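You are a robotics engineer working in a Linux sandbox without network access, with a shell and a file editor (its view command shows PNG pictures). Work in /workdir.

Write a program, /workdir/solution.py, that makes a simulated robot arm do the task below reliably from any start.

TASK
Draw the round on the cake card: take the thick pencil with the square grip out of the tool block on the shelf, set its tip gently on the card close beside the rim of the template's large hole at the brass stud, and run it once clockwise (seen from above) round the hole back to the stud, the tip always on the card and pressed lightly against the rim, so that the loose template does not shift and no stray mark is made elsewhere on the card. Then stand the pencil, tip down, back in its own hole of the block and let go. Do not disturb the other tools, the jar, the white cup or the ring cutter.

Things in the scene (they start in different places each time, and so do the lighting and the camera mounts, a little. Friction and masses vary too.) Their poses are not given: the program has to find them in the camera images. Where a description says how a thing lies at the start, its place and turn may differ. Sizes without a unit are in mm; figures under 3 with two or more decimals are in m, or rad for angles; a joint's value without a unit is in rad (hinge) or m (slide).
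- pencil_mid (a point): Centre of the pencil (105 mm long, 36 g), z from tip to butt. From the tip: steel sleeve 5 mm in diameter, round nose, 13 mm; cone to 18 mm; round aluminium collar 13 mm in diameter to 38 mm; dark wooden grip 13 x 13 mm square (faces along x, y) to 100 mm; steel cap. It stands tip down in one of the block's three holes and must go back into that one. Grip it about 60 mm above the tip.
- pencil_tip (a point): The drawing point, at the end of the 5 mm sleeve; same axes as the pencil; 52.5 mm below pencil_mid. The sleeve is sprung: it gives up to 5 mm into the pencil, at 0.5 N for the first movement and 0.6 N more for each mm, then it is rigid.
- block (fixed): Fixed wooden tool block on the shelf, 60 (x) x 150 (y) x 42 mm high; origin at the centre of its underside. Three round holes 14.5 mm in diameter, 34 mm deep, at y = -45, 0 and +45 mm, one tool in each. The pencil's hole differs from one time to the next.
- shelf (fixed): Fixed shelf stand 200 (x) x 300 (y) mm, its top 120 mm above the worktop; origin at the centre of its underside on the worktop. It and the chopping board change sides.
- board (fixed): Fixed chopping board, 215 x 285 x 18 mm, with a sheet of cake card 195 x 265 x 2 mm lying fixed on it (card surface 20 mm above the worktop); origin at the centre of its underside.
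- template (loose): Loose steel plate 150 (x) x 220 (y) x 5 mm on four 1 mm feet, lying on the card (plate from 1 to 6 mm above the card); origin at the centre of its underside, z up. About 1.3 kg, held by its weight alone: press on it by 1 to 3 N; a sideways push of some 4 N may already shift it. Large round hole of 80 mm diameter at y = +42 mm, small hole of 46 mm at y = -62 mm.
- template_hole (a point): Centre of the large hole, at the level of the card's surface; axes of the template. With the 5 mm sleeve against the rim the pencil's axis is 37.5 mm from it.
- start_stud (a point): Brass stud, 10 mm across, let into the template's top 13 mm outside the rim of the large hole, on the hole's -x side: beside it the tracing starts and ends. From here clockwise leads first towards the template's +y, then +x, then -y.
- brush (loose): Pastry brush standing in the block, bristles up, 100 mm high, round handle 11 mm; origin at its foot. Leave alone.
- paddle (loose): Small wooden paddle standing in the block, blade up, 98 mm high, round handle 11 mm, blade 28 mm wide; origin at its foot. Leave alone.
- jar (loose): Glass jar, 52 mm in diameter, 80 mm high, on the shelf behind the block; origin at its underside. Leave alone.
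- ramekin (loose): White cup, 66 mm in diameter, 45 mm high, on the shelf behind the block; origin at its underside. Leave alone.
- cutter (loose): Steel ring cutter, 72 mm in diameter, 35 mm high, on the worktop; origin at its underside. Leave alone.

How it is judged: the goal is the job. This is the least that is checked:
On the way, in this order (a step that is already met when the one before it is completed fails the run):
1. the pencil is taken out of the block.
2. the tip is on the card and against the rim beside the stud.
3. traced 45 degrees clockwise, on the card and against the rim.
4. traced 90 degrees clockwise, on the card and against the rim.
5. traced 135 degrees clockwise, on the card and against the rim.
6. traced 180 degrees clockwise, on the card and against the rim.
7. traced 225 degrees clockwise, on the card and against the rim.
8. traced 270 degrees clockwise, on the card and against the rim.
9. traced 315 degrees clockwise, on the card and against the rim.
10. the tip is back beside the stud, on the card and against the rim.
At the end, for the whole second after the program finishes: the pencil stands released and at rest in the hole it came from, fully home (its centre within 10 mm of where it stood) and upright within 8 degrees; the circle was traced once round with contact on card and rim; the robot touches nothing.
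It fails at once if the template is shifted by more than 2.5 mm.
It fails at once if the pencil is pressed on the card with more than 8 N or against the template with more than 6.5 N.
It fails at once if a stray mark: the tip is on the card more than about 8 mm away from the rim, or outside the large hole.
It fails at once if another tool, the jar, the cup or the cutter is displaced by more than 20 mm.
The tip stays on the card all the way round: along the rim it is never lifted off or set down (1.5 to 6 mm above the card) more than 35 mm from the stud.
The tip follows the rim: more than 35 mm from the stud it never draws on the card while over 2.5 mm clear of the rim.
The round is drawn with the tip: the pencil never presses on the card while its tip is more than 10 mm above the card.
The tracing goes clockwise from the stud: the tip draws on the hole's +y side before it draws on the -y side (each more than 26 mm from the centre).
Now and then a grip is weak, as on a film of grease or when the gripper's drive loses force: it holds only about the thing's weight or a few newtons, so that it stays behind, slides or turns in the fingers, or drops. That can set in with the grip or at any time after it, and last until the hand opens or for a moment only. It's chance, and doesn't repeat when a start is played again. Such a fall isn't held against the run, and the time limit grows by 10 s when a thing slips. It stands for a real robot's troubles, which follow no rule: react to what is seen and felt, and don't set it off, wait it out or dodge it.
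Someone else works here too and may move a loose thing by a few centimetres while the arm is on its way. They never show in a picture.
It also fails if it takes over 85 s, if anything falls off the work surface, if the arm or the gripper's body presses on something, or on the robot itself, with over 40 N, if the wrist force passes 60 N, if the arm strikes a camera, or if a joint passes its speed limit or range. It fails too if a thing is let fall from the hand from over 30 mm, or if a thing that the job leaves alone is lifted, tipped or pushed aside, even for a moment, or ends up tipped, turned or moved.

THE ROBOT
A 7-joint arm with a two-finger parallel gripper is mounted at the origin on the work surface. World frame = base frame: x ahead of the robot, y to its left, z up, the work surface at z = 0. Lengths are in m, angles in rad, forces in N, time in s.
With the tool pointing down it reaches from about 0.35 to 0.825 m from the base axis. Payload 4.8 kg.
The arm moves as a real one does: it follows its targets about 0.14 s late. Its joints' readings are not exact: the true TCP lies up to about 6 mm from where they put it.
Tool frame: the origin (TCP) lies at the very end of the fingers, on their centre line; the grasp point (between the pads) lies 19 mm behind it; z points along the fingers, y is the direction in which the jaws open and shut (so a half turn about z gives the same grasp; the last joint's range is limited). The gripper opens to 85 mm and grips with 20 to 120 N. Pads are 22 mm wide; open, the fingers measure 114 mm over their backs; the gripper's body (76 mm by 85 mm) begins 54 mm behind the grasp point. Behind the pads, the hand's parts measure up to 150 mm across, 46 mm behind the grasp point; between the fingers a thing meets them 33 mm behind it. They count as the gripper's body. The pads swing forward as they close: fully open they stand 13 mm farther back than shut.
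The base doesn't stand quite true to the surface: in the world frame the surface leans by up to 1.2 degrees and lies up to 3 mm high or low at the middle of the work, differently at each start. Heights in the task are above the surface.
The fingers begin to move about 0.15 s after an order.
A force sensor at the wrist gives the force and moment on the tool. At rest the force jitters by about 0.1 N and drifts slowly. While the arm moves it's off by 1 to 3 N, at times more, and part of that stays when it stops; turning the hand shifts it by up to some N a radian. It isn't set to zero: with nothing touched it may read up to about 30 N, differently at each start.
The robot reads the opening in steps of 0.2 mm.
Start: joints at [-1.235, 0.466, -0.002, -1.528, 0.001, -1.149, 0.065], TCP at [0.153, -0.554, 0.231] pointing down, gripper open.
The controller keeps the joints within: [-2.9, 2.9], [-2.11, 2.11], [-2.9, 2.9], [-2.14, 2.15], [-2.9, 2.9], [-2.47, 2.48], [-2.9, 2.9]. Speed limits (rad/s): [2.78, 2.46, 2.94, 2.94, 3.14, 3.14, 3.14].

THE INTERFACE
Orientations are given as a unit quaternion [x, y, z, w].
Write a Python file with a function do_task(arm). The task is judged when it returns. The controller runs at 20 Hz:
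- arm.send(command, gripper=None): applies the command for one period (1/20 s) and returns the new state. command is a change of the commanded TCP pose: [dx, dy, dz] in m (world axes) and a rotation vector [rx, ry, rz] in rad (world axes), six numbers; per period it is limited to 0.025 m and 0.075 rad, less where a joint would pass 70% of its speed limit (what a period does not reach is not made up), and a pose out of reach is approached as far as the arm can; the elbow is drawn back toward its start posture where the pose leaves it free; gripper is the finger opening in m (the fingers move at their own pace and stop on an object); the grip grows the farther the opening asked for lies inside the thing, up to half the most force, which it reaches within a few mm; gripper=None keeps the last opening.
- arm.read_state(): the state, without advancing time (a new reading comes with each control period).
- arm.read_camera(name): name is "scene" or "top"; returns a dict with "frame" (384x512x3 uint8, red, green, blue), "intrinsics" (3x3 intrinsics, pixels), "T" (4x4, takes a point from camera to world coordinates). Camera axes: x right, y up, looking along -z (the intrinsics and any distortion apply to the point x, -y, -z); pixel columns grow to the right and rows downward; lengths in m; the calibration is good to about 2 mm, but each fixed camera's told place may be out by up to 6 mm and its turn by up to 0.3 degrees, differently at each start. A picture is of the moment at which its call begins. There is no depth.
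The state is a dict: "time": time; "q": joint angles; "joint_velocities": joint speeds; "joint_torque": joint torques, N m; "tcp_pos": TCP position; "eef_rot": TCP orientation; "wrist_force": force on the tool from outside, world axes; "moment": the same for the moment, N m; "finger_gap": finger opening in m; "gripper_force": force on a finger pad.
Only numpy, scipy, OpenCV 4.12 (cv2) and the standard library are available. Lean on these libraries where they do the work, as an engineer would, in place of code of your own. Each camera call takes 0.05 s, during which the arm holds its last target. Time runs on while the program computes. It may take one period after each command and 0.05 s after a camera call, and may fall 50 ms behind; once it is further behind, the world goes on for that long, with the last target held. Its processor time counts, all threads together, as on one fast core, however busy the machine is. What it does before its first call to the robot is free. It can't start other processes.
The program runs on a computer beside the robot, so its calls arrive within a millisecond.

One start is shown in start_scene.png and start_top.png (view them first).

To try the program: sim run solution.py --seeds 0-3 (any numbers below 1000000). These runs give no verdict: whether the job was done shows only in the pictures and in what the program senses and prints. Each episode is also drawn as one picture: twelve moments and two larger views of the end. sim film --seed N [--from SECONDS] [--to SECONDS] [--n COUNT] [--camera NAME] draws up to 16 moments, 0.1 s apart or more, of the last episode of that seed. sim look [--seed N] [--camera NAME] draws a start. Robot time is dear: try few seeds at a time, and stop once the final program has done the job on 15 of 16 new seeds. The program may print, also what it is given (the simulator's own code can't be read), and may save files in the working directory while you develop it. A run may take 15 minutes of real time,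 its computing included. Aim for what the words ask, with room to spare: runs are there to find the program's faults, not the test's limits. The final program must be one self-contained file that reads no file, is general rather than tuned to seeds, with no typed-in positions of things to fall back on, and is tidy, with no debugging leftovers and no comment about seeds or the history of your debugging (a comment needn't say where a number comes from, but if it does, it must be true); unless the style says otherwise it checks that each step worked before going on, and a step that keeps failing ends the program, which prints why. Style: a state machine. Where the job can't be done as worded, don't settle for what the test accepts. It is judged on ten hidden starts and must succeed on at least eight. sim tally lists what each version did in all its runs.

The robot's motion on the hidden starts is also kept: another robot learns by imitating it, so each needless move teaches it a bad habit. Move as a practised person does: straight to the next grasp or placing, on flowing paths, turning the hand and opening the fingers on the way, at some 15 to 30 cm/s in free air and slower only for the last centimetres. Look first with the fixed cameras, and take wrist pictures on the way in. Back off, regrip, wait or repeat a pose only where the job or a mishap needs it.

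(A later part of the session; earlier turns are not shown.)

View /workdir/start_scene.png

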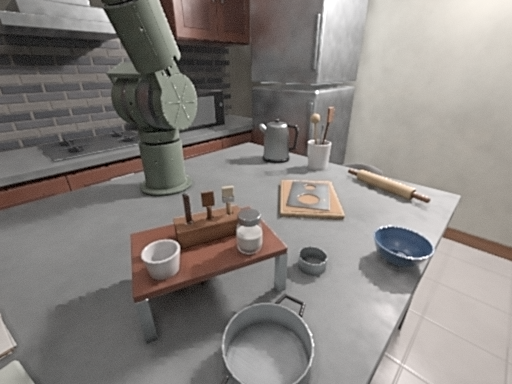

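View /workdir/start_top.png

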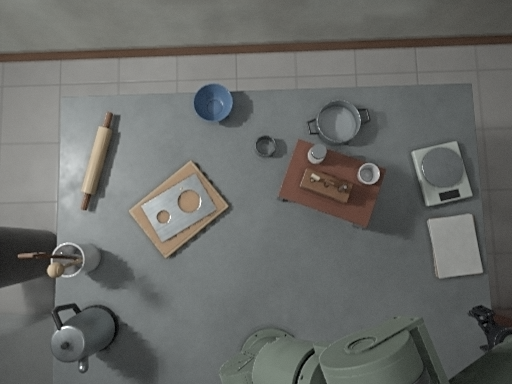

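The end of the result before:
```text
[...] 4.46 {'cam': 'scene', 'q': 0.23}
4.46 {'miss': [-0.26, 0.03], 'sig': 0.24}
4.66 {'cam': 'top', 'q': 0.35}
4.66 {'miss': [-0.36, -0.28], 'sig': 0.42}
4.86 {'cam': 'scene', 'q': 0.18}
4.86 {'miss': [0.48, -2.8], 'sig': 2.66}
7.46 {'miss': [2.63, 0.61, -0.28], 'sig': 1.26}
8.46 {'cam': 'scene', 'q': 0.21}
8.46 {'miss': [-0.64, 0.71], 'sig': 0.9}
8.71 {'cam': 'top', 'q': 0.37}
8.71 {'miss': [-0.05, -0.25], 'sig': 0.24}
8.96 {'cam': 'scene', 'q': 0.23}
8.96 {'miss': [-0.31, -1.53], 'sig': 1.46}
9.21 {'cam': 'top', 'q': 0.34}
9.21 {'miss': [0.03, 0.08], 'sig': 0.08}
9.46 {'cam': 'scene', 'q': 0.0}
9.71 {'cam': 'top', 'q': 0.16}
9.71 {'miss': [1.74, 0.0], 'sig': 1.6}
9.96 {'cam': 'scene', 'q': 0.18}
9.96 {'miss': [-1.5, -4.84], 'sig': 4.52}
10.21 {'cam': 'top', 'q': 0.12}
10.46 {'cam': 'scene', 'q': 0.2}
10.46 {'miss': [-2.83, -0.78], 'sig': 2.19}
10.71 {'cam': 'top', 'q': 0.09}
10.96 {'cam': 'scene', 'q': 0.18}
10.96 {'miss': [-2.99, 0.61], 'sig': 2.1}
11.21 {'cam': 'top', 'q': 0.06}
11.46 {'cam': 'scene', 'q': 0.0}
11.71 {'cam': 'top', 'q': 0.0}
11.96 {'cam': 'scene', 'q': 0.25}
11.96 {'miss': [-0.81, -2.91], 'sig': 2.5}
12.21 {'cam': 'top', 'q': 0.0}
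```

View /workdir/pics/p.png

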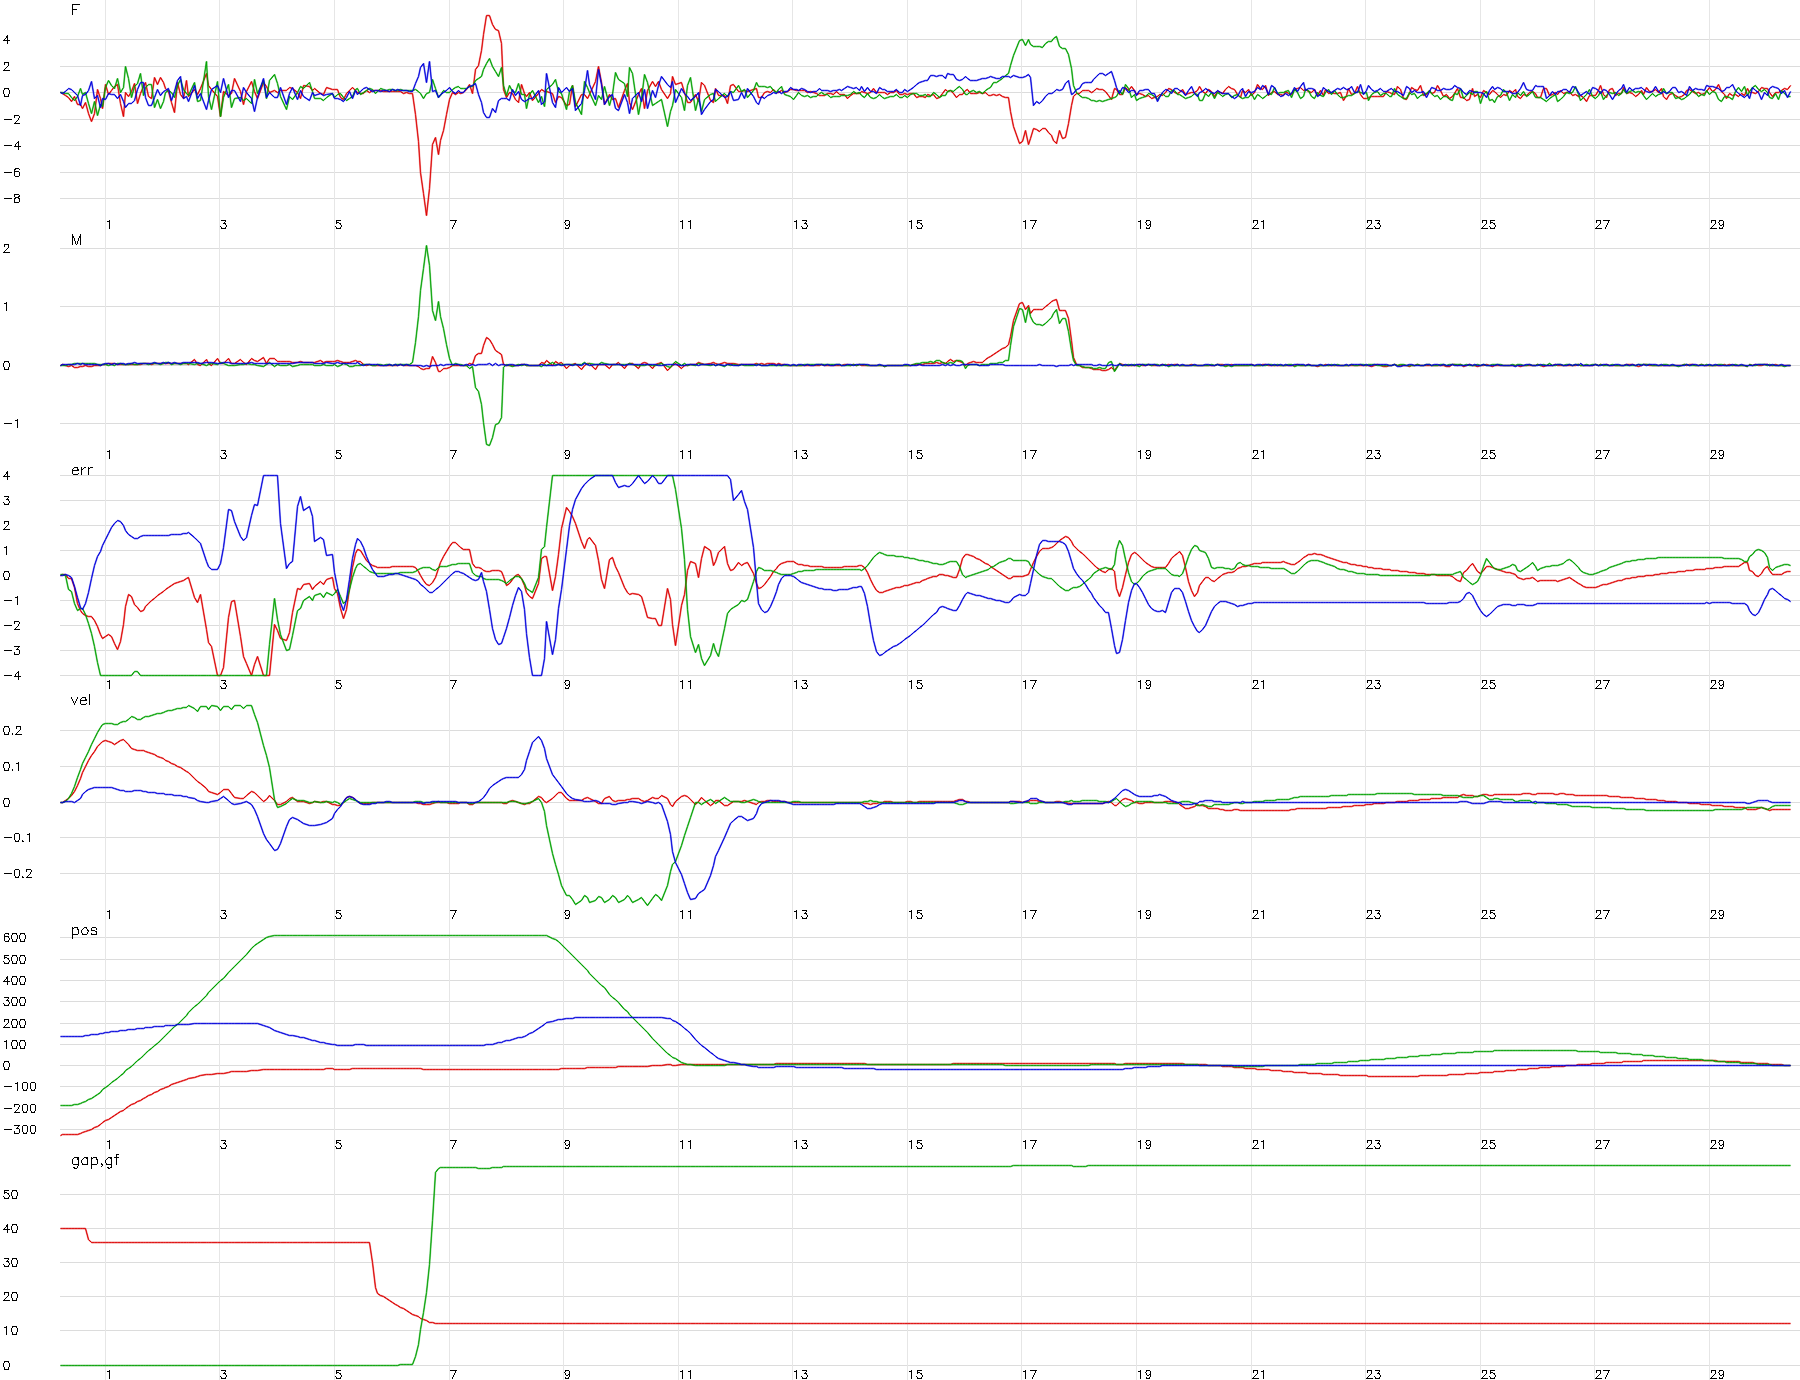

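```bash
cd /workdir; cat > show2.py <<'E'
exec(open('show.py').read().split("p=g('tcp_pos')")[0])
p=g('tcp_pos'); tau=g('joint_torque'); M=g('moment')-z[:,3:]
from scipy.spatial.transform import Rotation as Rot
tip=p+Rot.from_quat(g('eef_rot')).apply([0,0,.058])
FR=np.array([21.3,32.7,13.6,22.6,7.6,5.7,.72])
plot(t,[('F',g('wrist_force')-z[:,:3]),('M',np.c_[-M[:,1],M[:,0]]/.25),('tip',(tip-tip[-1])*1e3),('err',((p-g('due'))*1e3).clip(-4,4)),('qd',g('joint_velocities').clip(-.04,.04)[:,:6]),('dir',g('dirn')[:,:6]+np.arange(6)*.03),('tau',((tau-(tau.max(0)+tau.min(0))/2)/FR)[:,:6])],'pics/p.png',H=210)
E
python3 show2.py 0 12 19
```

View /workdir/pics/p.png

View /workdir/pics/film_20_0.png

```text
[(np.float64(12.06), 'carry'), (np.float64(12.86), 'down'), (np.float64(15.51), 'out'), (np.float64(18.46), 'air')]
```

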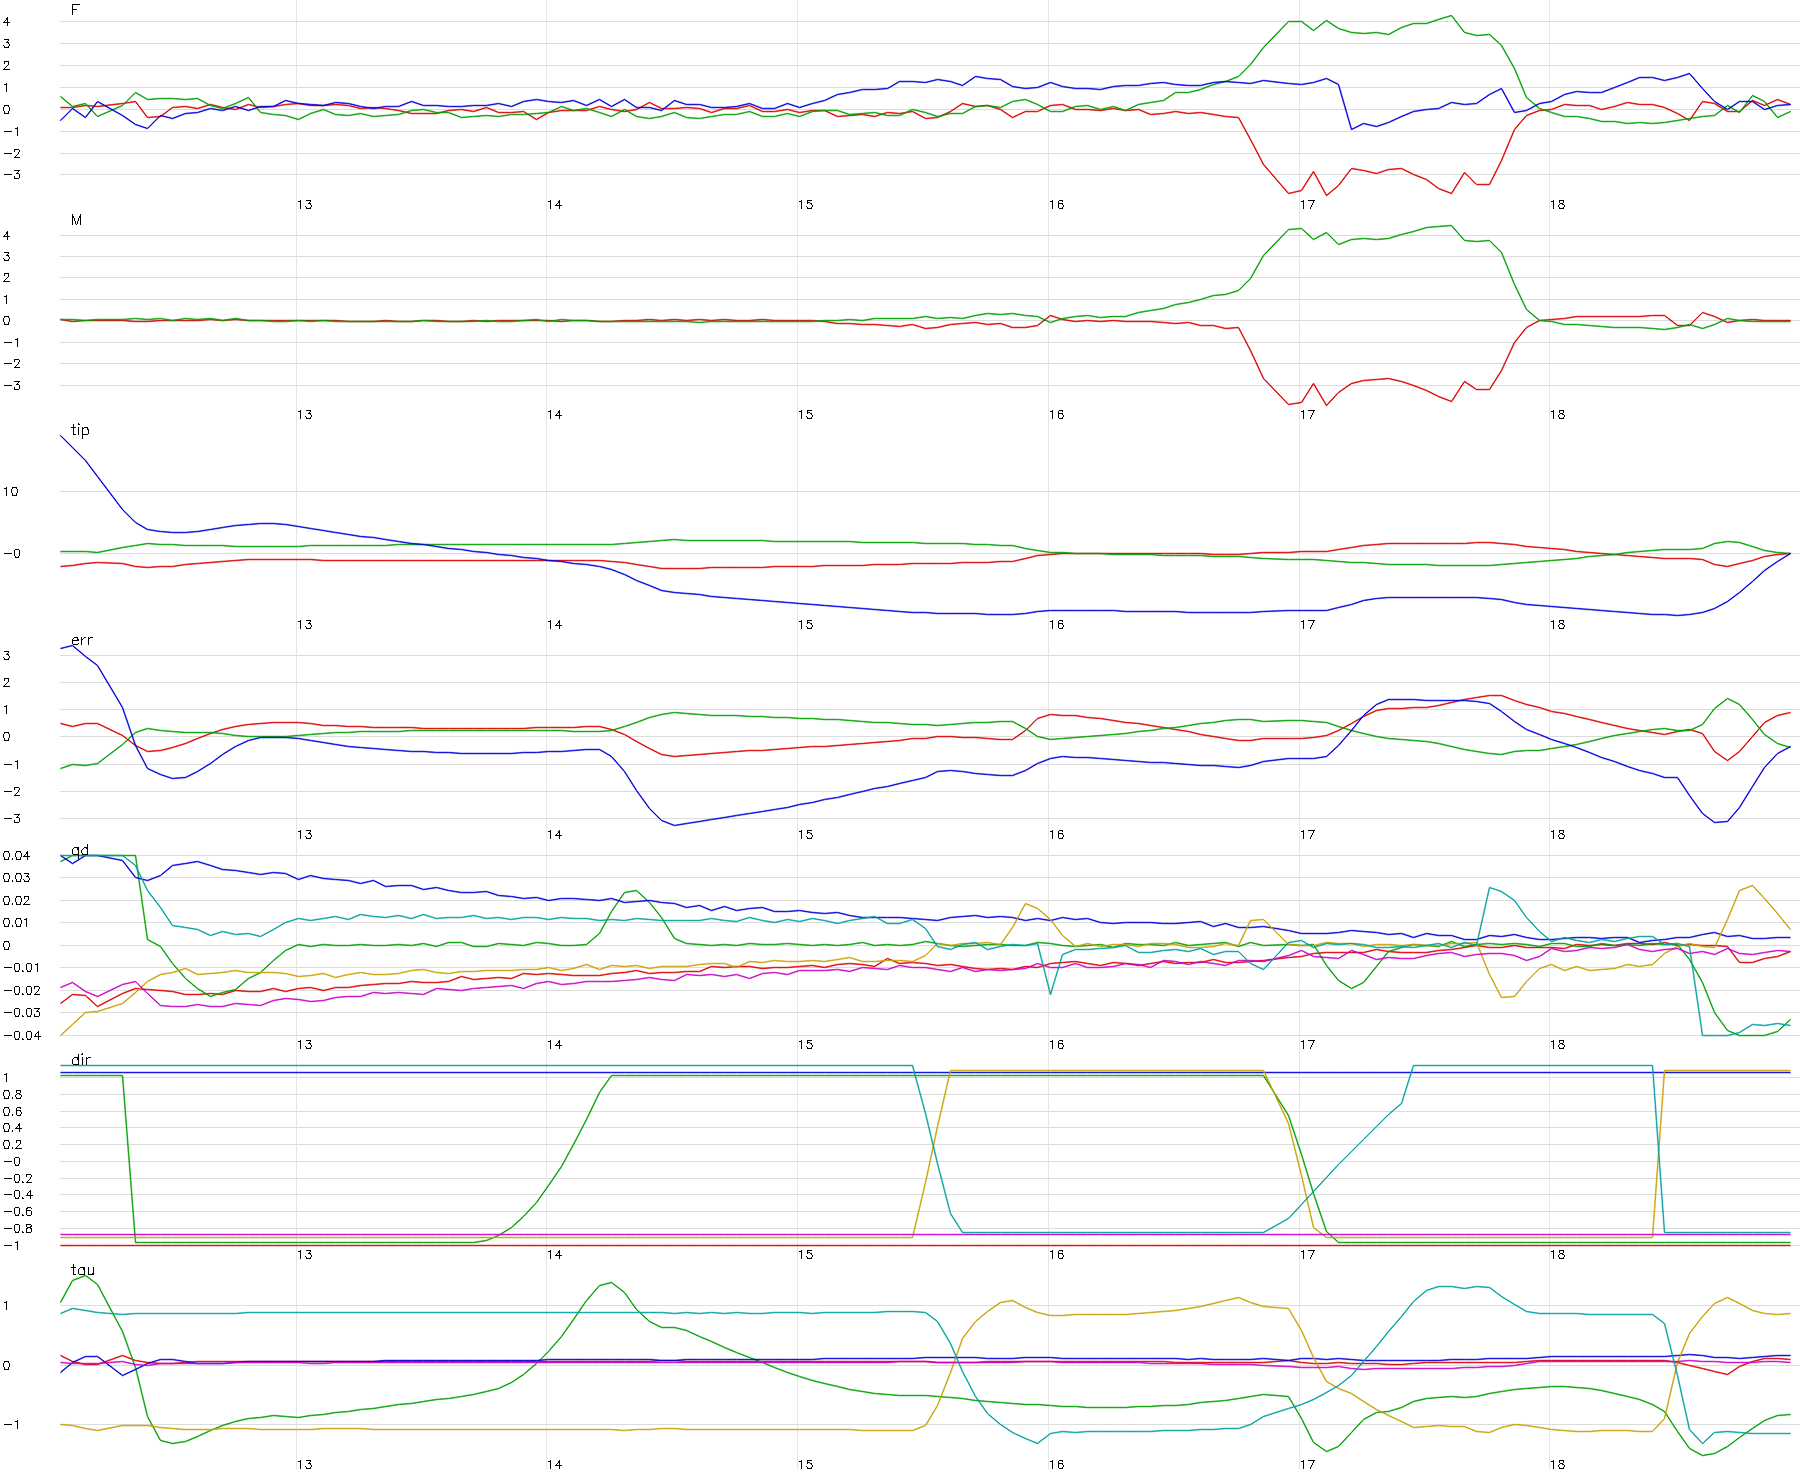

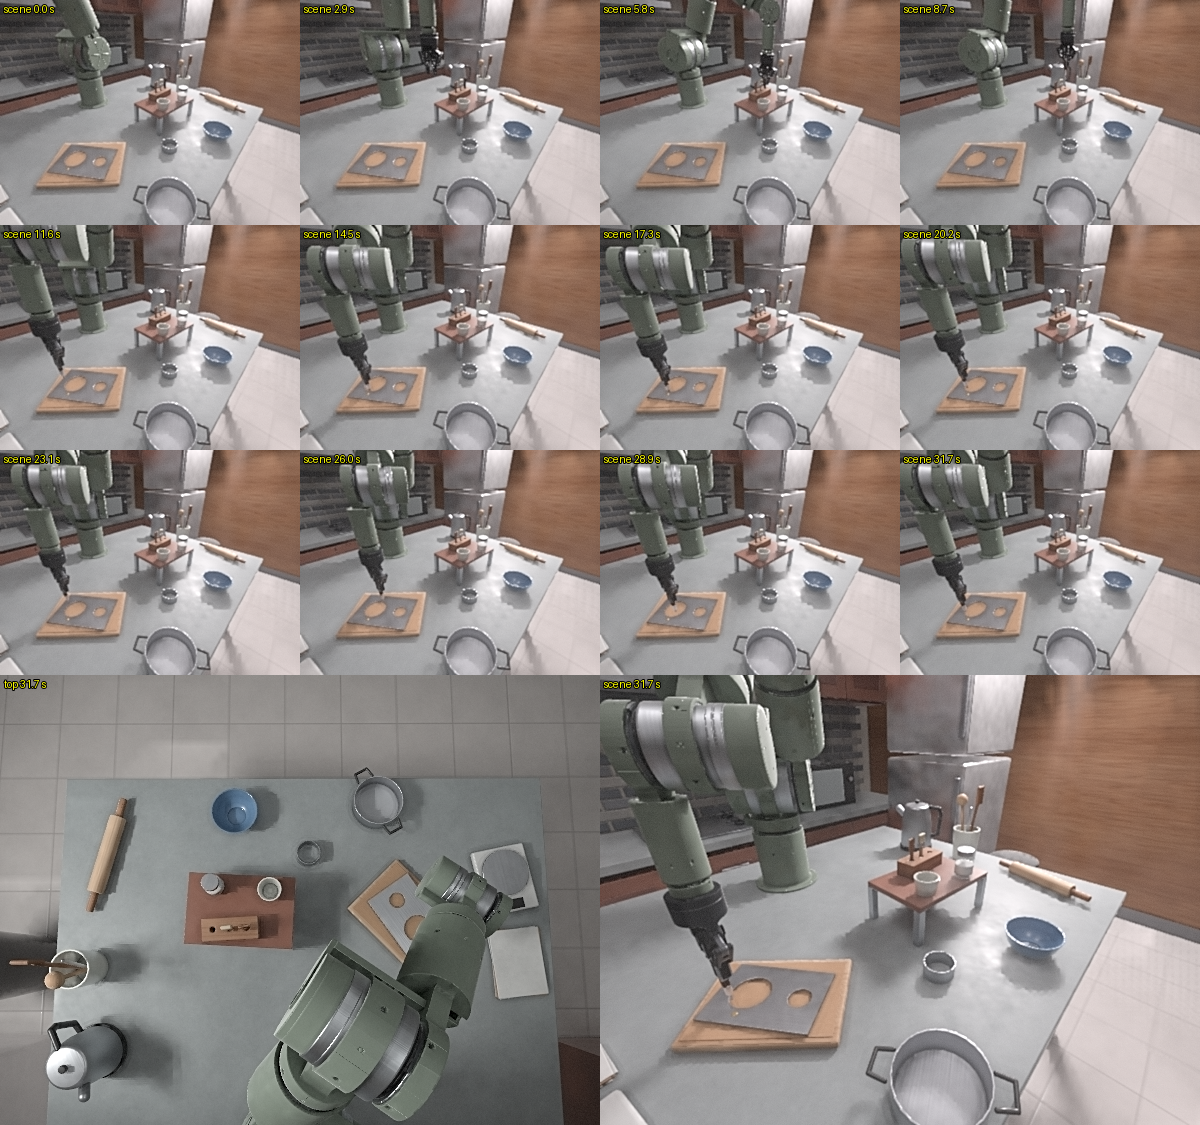

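```bash
cd /workdir; cat > qp.py <<'E'
import numpy as np,itertools,time
from kin import *
from scipy.optimize import lsq_linear
np.set_printoptions(precision=2,suppress=True,linewidth=200)
q0=np.array([-1.235, 0.466, -0.002, -1.528, 0.001, -1.149, 0.065]); PULL=.52*np.array([0,1,1,1,1,1,0])
def tipJ(q):
    p,R,J=fk(q); d=R[:,2]*.058; J=J.copy(); J[:3]+=np.cross(J[3:].T,d).T; return p+d,R@np.diag([-1,-1,1]),J
def goto(q,p,R,T):
    p0,R0,_=tipJ(q); w=Rot.from_matrix(R@R0.T).as_rotvec(); n=int(T*20)
    for i in range(1,n+1):
        x,Rx,J=tipJ(q); Jp=np.linalg.pinv(J); u=i/n
        q=q+Jp@np.r_[p0+(p-p0)*u-x,(Rot.from_rotvec(w*u)*Rot.from_matrix(R0@Rx.T)).as_rotvec()]+(np.eye(7)-Jp@J)@(PULL*(q0-q))*.05
    return q
Rd=Rot.from_euler('xz',[np.pi,-np.pi/2]).as_matrix()
MIN=np.array([.007,.01,.007,.01,.007,.008])
def trace(q,c,a0,sg,wy,V=.022):
    dt=.1; a=a0; W=[np.zeros(3)]; t=0
    while a>a0-2*np.pi:
        x,R,J=tipJ(q); n=np.linalg.svd(J)[2][-1]; t+=dt
        out=np.array([np.cos(a),np.sin(a),0])
        if t<2.5: v=(out-[0,0,1])*.004
        else:
            sp=min(V,.006+(t-2.5)*.008); v=sp*np.array([np.sin(a),-np.cos(a),0]); a-=sp/.0375*dt
        A=np.vstack([1e3*J[:3],1e3*n,J[3:5],wy*J[5]]); b=np.r_[1e3*v,1e3*n@(PULL*(q0-q)),0,0,0]
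        lo=np.r_[np.where(sg>0,MIN,-np.inf),-np.inf]; hi=np.r_[np.where(sg<0,-MIN,np.inf),np.inf]
        r=lsq_linear(A,b,(lo,hi),method='bvls'); q=q+r.x*dt; W.append(W[-1]+J[3:]@r.x*dt)
        if abs(A[:4]@r.x-b[:4]).max()>.05: return None
    W=np.degrees(np.array(W)); return W,t
for blk,c,a0 in (((.47,.25),(.474,-.334),-.98),((.44,-.3),(.59,.377),3.47),((.6,.2),(.543,-.127),2.9),((.47,-.24),(.458,.359),3.2),((.48,.2),(.417,-.277),2.2)):
    q=goto(q0,np.r_[blk,.2],Rd,4.5); q=goto(q,np.r_[blk,.2],Rd,2.5); q=goto(q,np.r_[np.array(c)+.035*np.array([np.cos(a0),np.sin(a0)]),.03],Rd,4.5)
    th=np.arctan2(c[1],c[0]); Z=Rot.from_euler('z',-th); res=[]
    n=np.linalg.svd(tipJ(q)[2])[2][-1]; print(c,q,'drift',n*(n@(PULL*(q0-q)))*100)
    for s1,s3,s5,s2 in itertools.product([1,-1],repeat=4):
        sg=np.array([s1,s2,s3,s2,s5,-s2])
        for wy in (.1,):
            r=trace(q,c,a0,sg,wy)
            if r: W=Z.apply(r[0]); res.append((np.hypot(*np.ptp(W,axis=0)[:2]),sg,W[-1],np.ptp(W,axis=0),r[1]))
    res.sort(key=lambda x:x[0])
    for r in res[:9]: print('  ',round(r[0],1),*r[1:4])
E
python3 qp.py
```

```text
(0.474, -0.334) [-0.55  0.7  -0.03 -1.53  0.02 -0.9   0.98] drift [-1.06 -0.47  1.63 -0.6  -1.35  0.17  1.02]
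   20.9 [-1  1  1  1  1 -1] [  6.36  19.93 -78.37] [ 6.36 19.93 78.37]
   22.1 [-1  1  1  1 -1 -1] [11.08 18.9  24.7 ] [11.53 18.9  31.18]
   29.9 [-1 -1  1 -1  1  1] [  9.9  -28.22  44.08] [ 9.9  28.22 52.31]
   35.8 [ 1  1  1  1 -1 -1] [-13.39  33.18  76.67] [13.39 33.18 76.86]
   37.8 [-1 -1  1 -1 -1  1] [-18.22 -32.76 248.05] [ 18.78  32.76 248.05]
   47.3 [ 1  1 -1  1 -1 -1] [ -42.86  -11.65 -151.49] [ 42.86  20.01 151.49]
   68.0 [ 1  1 -1  1  1 -1] [ -54.27   41.03 -444.68] [ 54.27  41.03 444.68]
   115.2 [-1  1 -1  1  1 -1] [ -28.28  111.3  -415.49] [ 29.9  111.3  415.49]
(0.59, 0.377) [ 0.57  0.76  0.11 -1.4  -0.09 -0.98  2.27] drift [ 1.05  0.39 -1.69  0.63  1.37 -0.09 -0.97]
   23.8 [-1  1  1  1  1 -1] [16.4  17.19 -3.26] [16.4  17.19 20.06]
   27.2 [-1 -1  1 -1  1  1] [  7.24 -26.26  66.72] [ 7.24 26.26 66.72]
   29.3 [ 1  1 -1  1  1 -1] [ -28.49   -4.79 -302.24] [ 28.49   6.67 302.24]
   33.9 [ 1  1 -1  1 -1 -1] [ -31.8    -9.35 -101.02] [ 31.8   11.84 109.12]
   35.1 [-1  1  1  1 -1 -1] [ 28.04  21.13 149.09] [ 28.04  21.13 149.09]
   45.9 [ 1  1  1  1 -1 -1] [-16.51  42.87 119.35] [ 16.51  42.87 119.36]
   58.4 [-1 -1  1 -1 -1  1] [-44.23 -36.81 276.72] [ 45.32  36.81 276.72]
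   63.3 [-1 -1 -1 -1  1  1] [  60.48  -10.18 -123.51] [ 60.48  18.78 125.98]
   73.9 [-1  1 -1  1  1 -1] [   7.3    72.75 -294.65] [ 12.86  72.75 294.65]
(0.543, -0.127) [-0.12  0.57 -0.06 -1.8   0.04 -0.77  1.38] drift [ 0.23  0.1  -0.32  0.11  0.25 -0.03 -0.21]
   23.8 [-1  1  1  1  1 -1] [ 12.4   20.31 -25.51] [12.4  20.31 28.01]
   24.7 [ 1  1 -1  1  1 -1] [ -24.53    1.29 -268.57] [ 24.53   2.49 268.57]
   25.2 [-1  1  1  1 -1 -1] [14.56 20.54 72.69] [14.61 20.54 72.69]
   27.3 [-1 -1  1 -1  1  1] [  7.63 -26.23  57.77] [ 7.63 26.23 57.77]
   35.6 [ 1  1 -1  1 -1 -1] [ -33.77   -8.19 -121.25] [ 33.77  11.12 121.25]
   47.9 [ 1  1  1  1 -1 -1] [-13.23  45.36 116.93] [ 15.28  45.36 116.93]
   55.1 [-1 -1  1 -1 -1  1] [-39.45 -36.48 276.1 ] [ 41.31  36.48 276.1 ]
   62.7 [-1  1 -1  1  1 -1] [   7.28   61.71 -274.24] [ 11.09  61.71 274.24]
(0.458, 0.359) [ 0.74  0.59  0.05 -1.75 -0.03 -0.81  2.37] drift [ 2.06  0.72 -2.83  1.02  2.13 -0.2  -1.8 ]
   22.8 [-1  1  1  1  1 -1] [15.18 17.02 24.91] [15.18 17.02 31.8 ]
   25.1 [ 1  1 -1  1  1 -1] [ -24.63    4.81 -235.08] [ 24.65   4.81 235.08]
   27.1 [ 1  1 -1  1 -1 -1] [-26.34  -1.83 -57.27] [26.34  6.25 74.2 ]
   30.3 [-1 -1  1 -1  1  1] [  7.75 -29.28  73.87] [ 7.75 29.28 76.64]
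   38.3 [-1  1  1  1 -1 -1] [ 29.35  24.59 167.17] [ 29.35  24.59 167.17]
   44.5 [-1  1 -1  1  1 -1] [   5.88   43.63 -172.95] [  8.66  43.63 173.72]
   64.9 [-1 -1  1 -1 -1  1] [-48.76 -41.7  322.46] [ 49.79  41.7  322.46]
   67.4 [ 1  1  1  1 -1 -1] [ -4.24  66.08 214.57] [ 13.1   66.08 214.57]
(0.417, -0.277) [-0.37  0.51 -0.14 -1.93  0.1  -0.71  1.  ] drift [-0.54 -0.24  0.72 -0.25 -0.57  0.09  0.49]
   23.0 [-1  1  1  1 -1 -1] [ 9.92 20.66 29.05] [10.06 20.66 29.12]
   24.3 [-1  1  1  1  1 -1] [  9.53  22.37 -60.44] [ 9.53 22.37 60.44]
   27.8 [-1 -1  1 -1  1  1] [  7.86 -26.64  50.78] [ 7.86 26.64 52.29]
   28.5 [ 1  1 -1  1  1 -1] [ -28.42    0.8  -287.03] [ 28.42   2.44 287.03]
   40.4 [ 1  1  1  1 -1 -1] [-17.45  36.15  77.39] [18.1  36.15 77.39]
   41.3 [ 1  1 -1  1 -1 -1] [ -38.03  -13.59 -146.13] [ 38.03  16.06 146.13]
   50.4 [-1 -1  1 -1 -1  1] [-35.3  -34.71 295.16] [ 36.58  34.71 295.16]
   53.6 [-1  1 -1  1  1 -1] [   1.4    53.09 -298.04] [  7.26  53.09 298.04]
```

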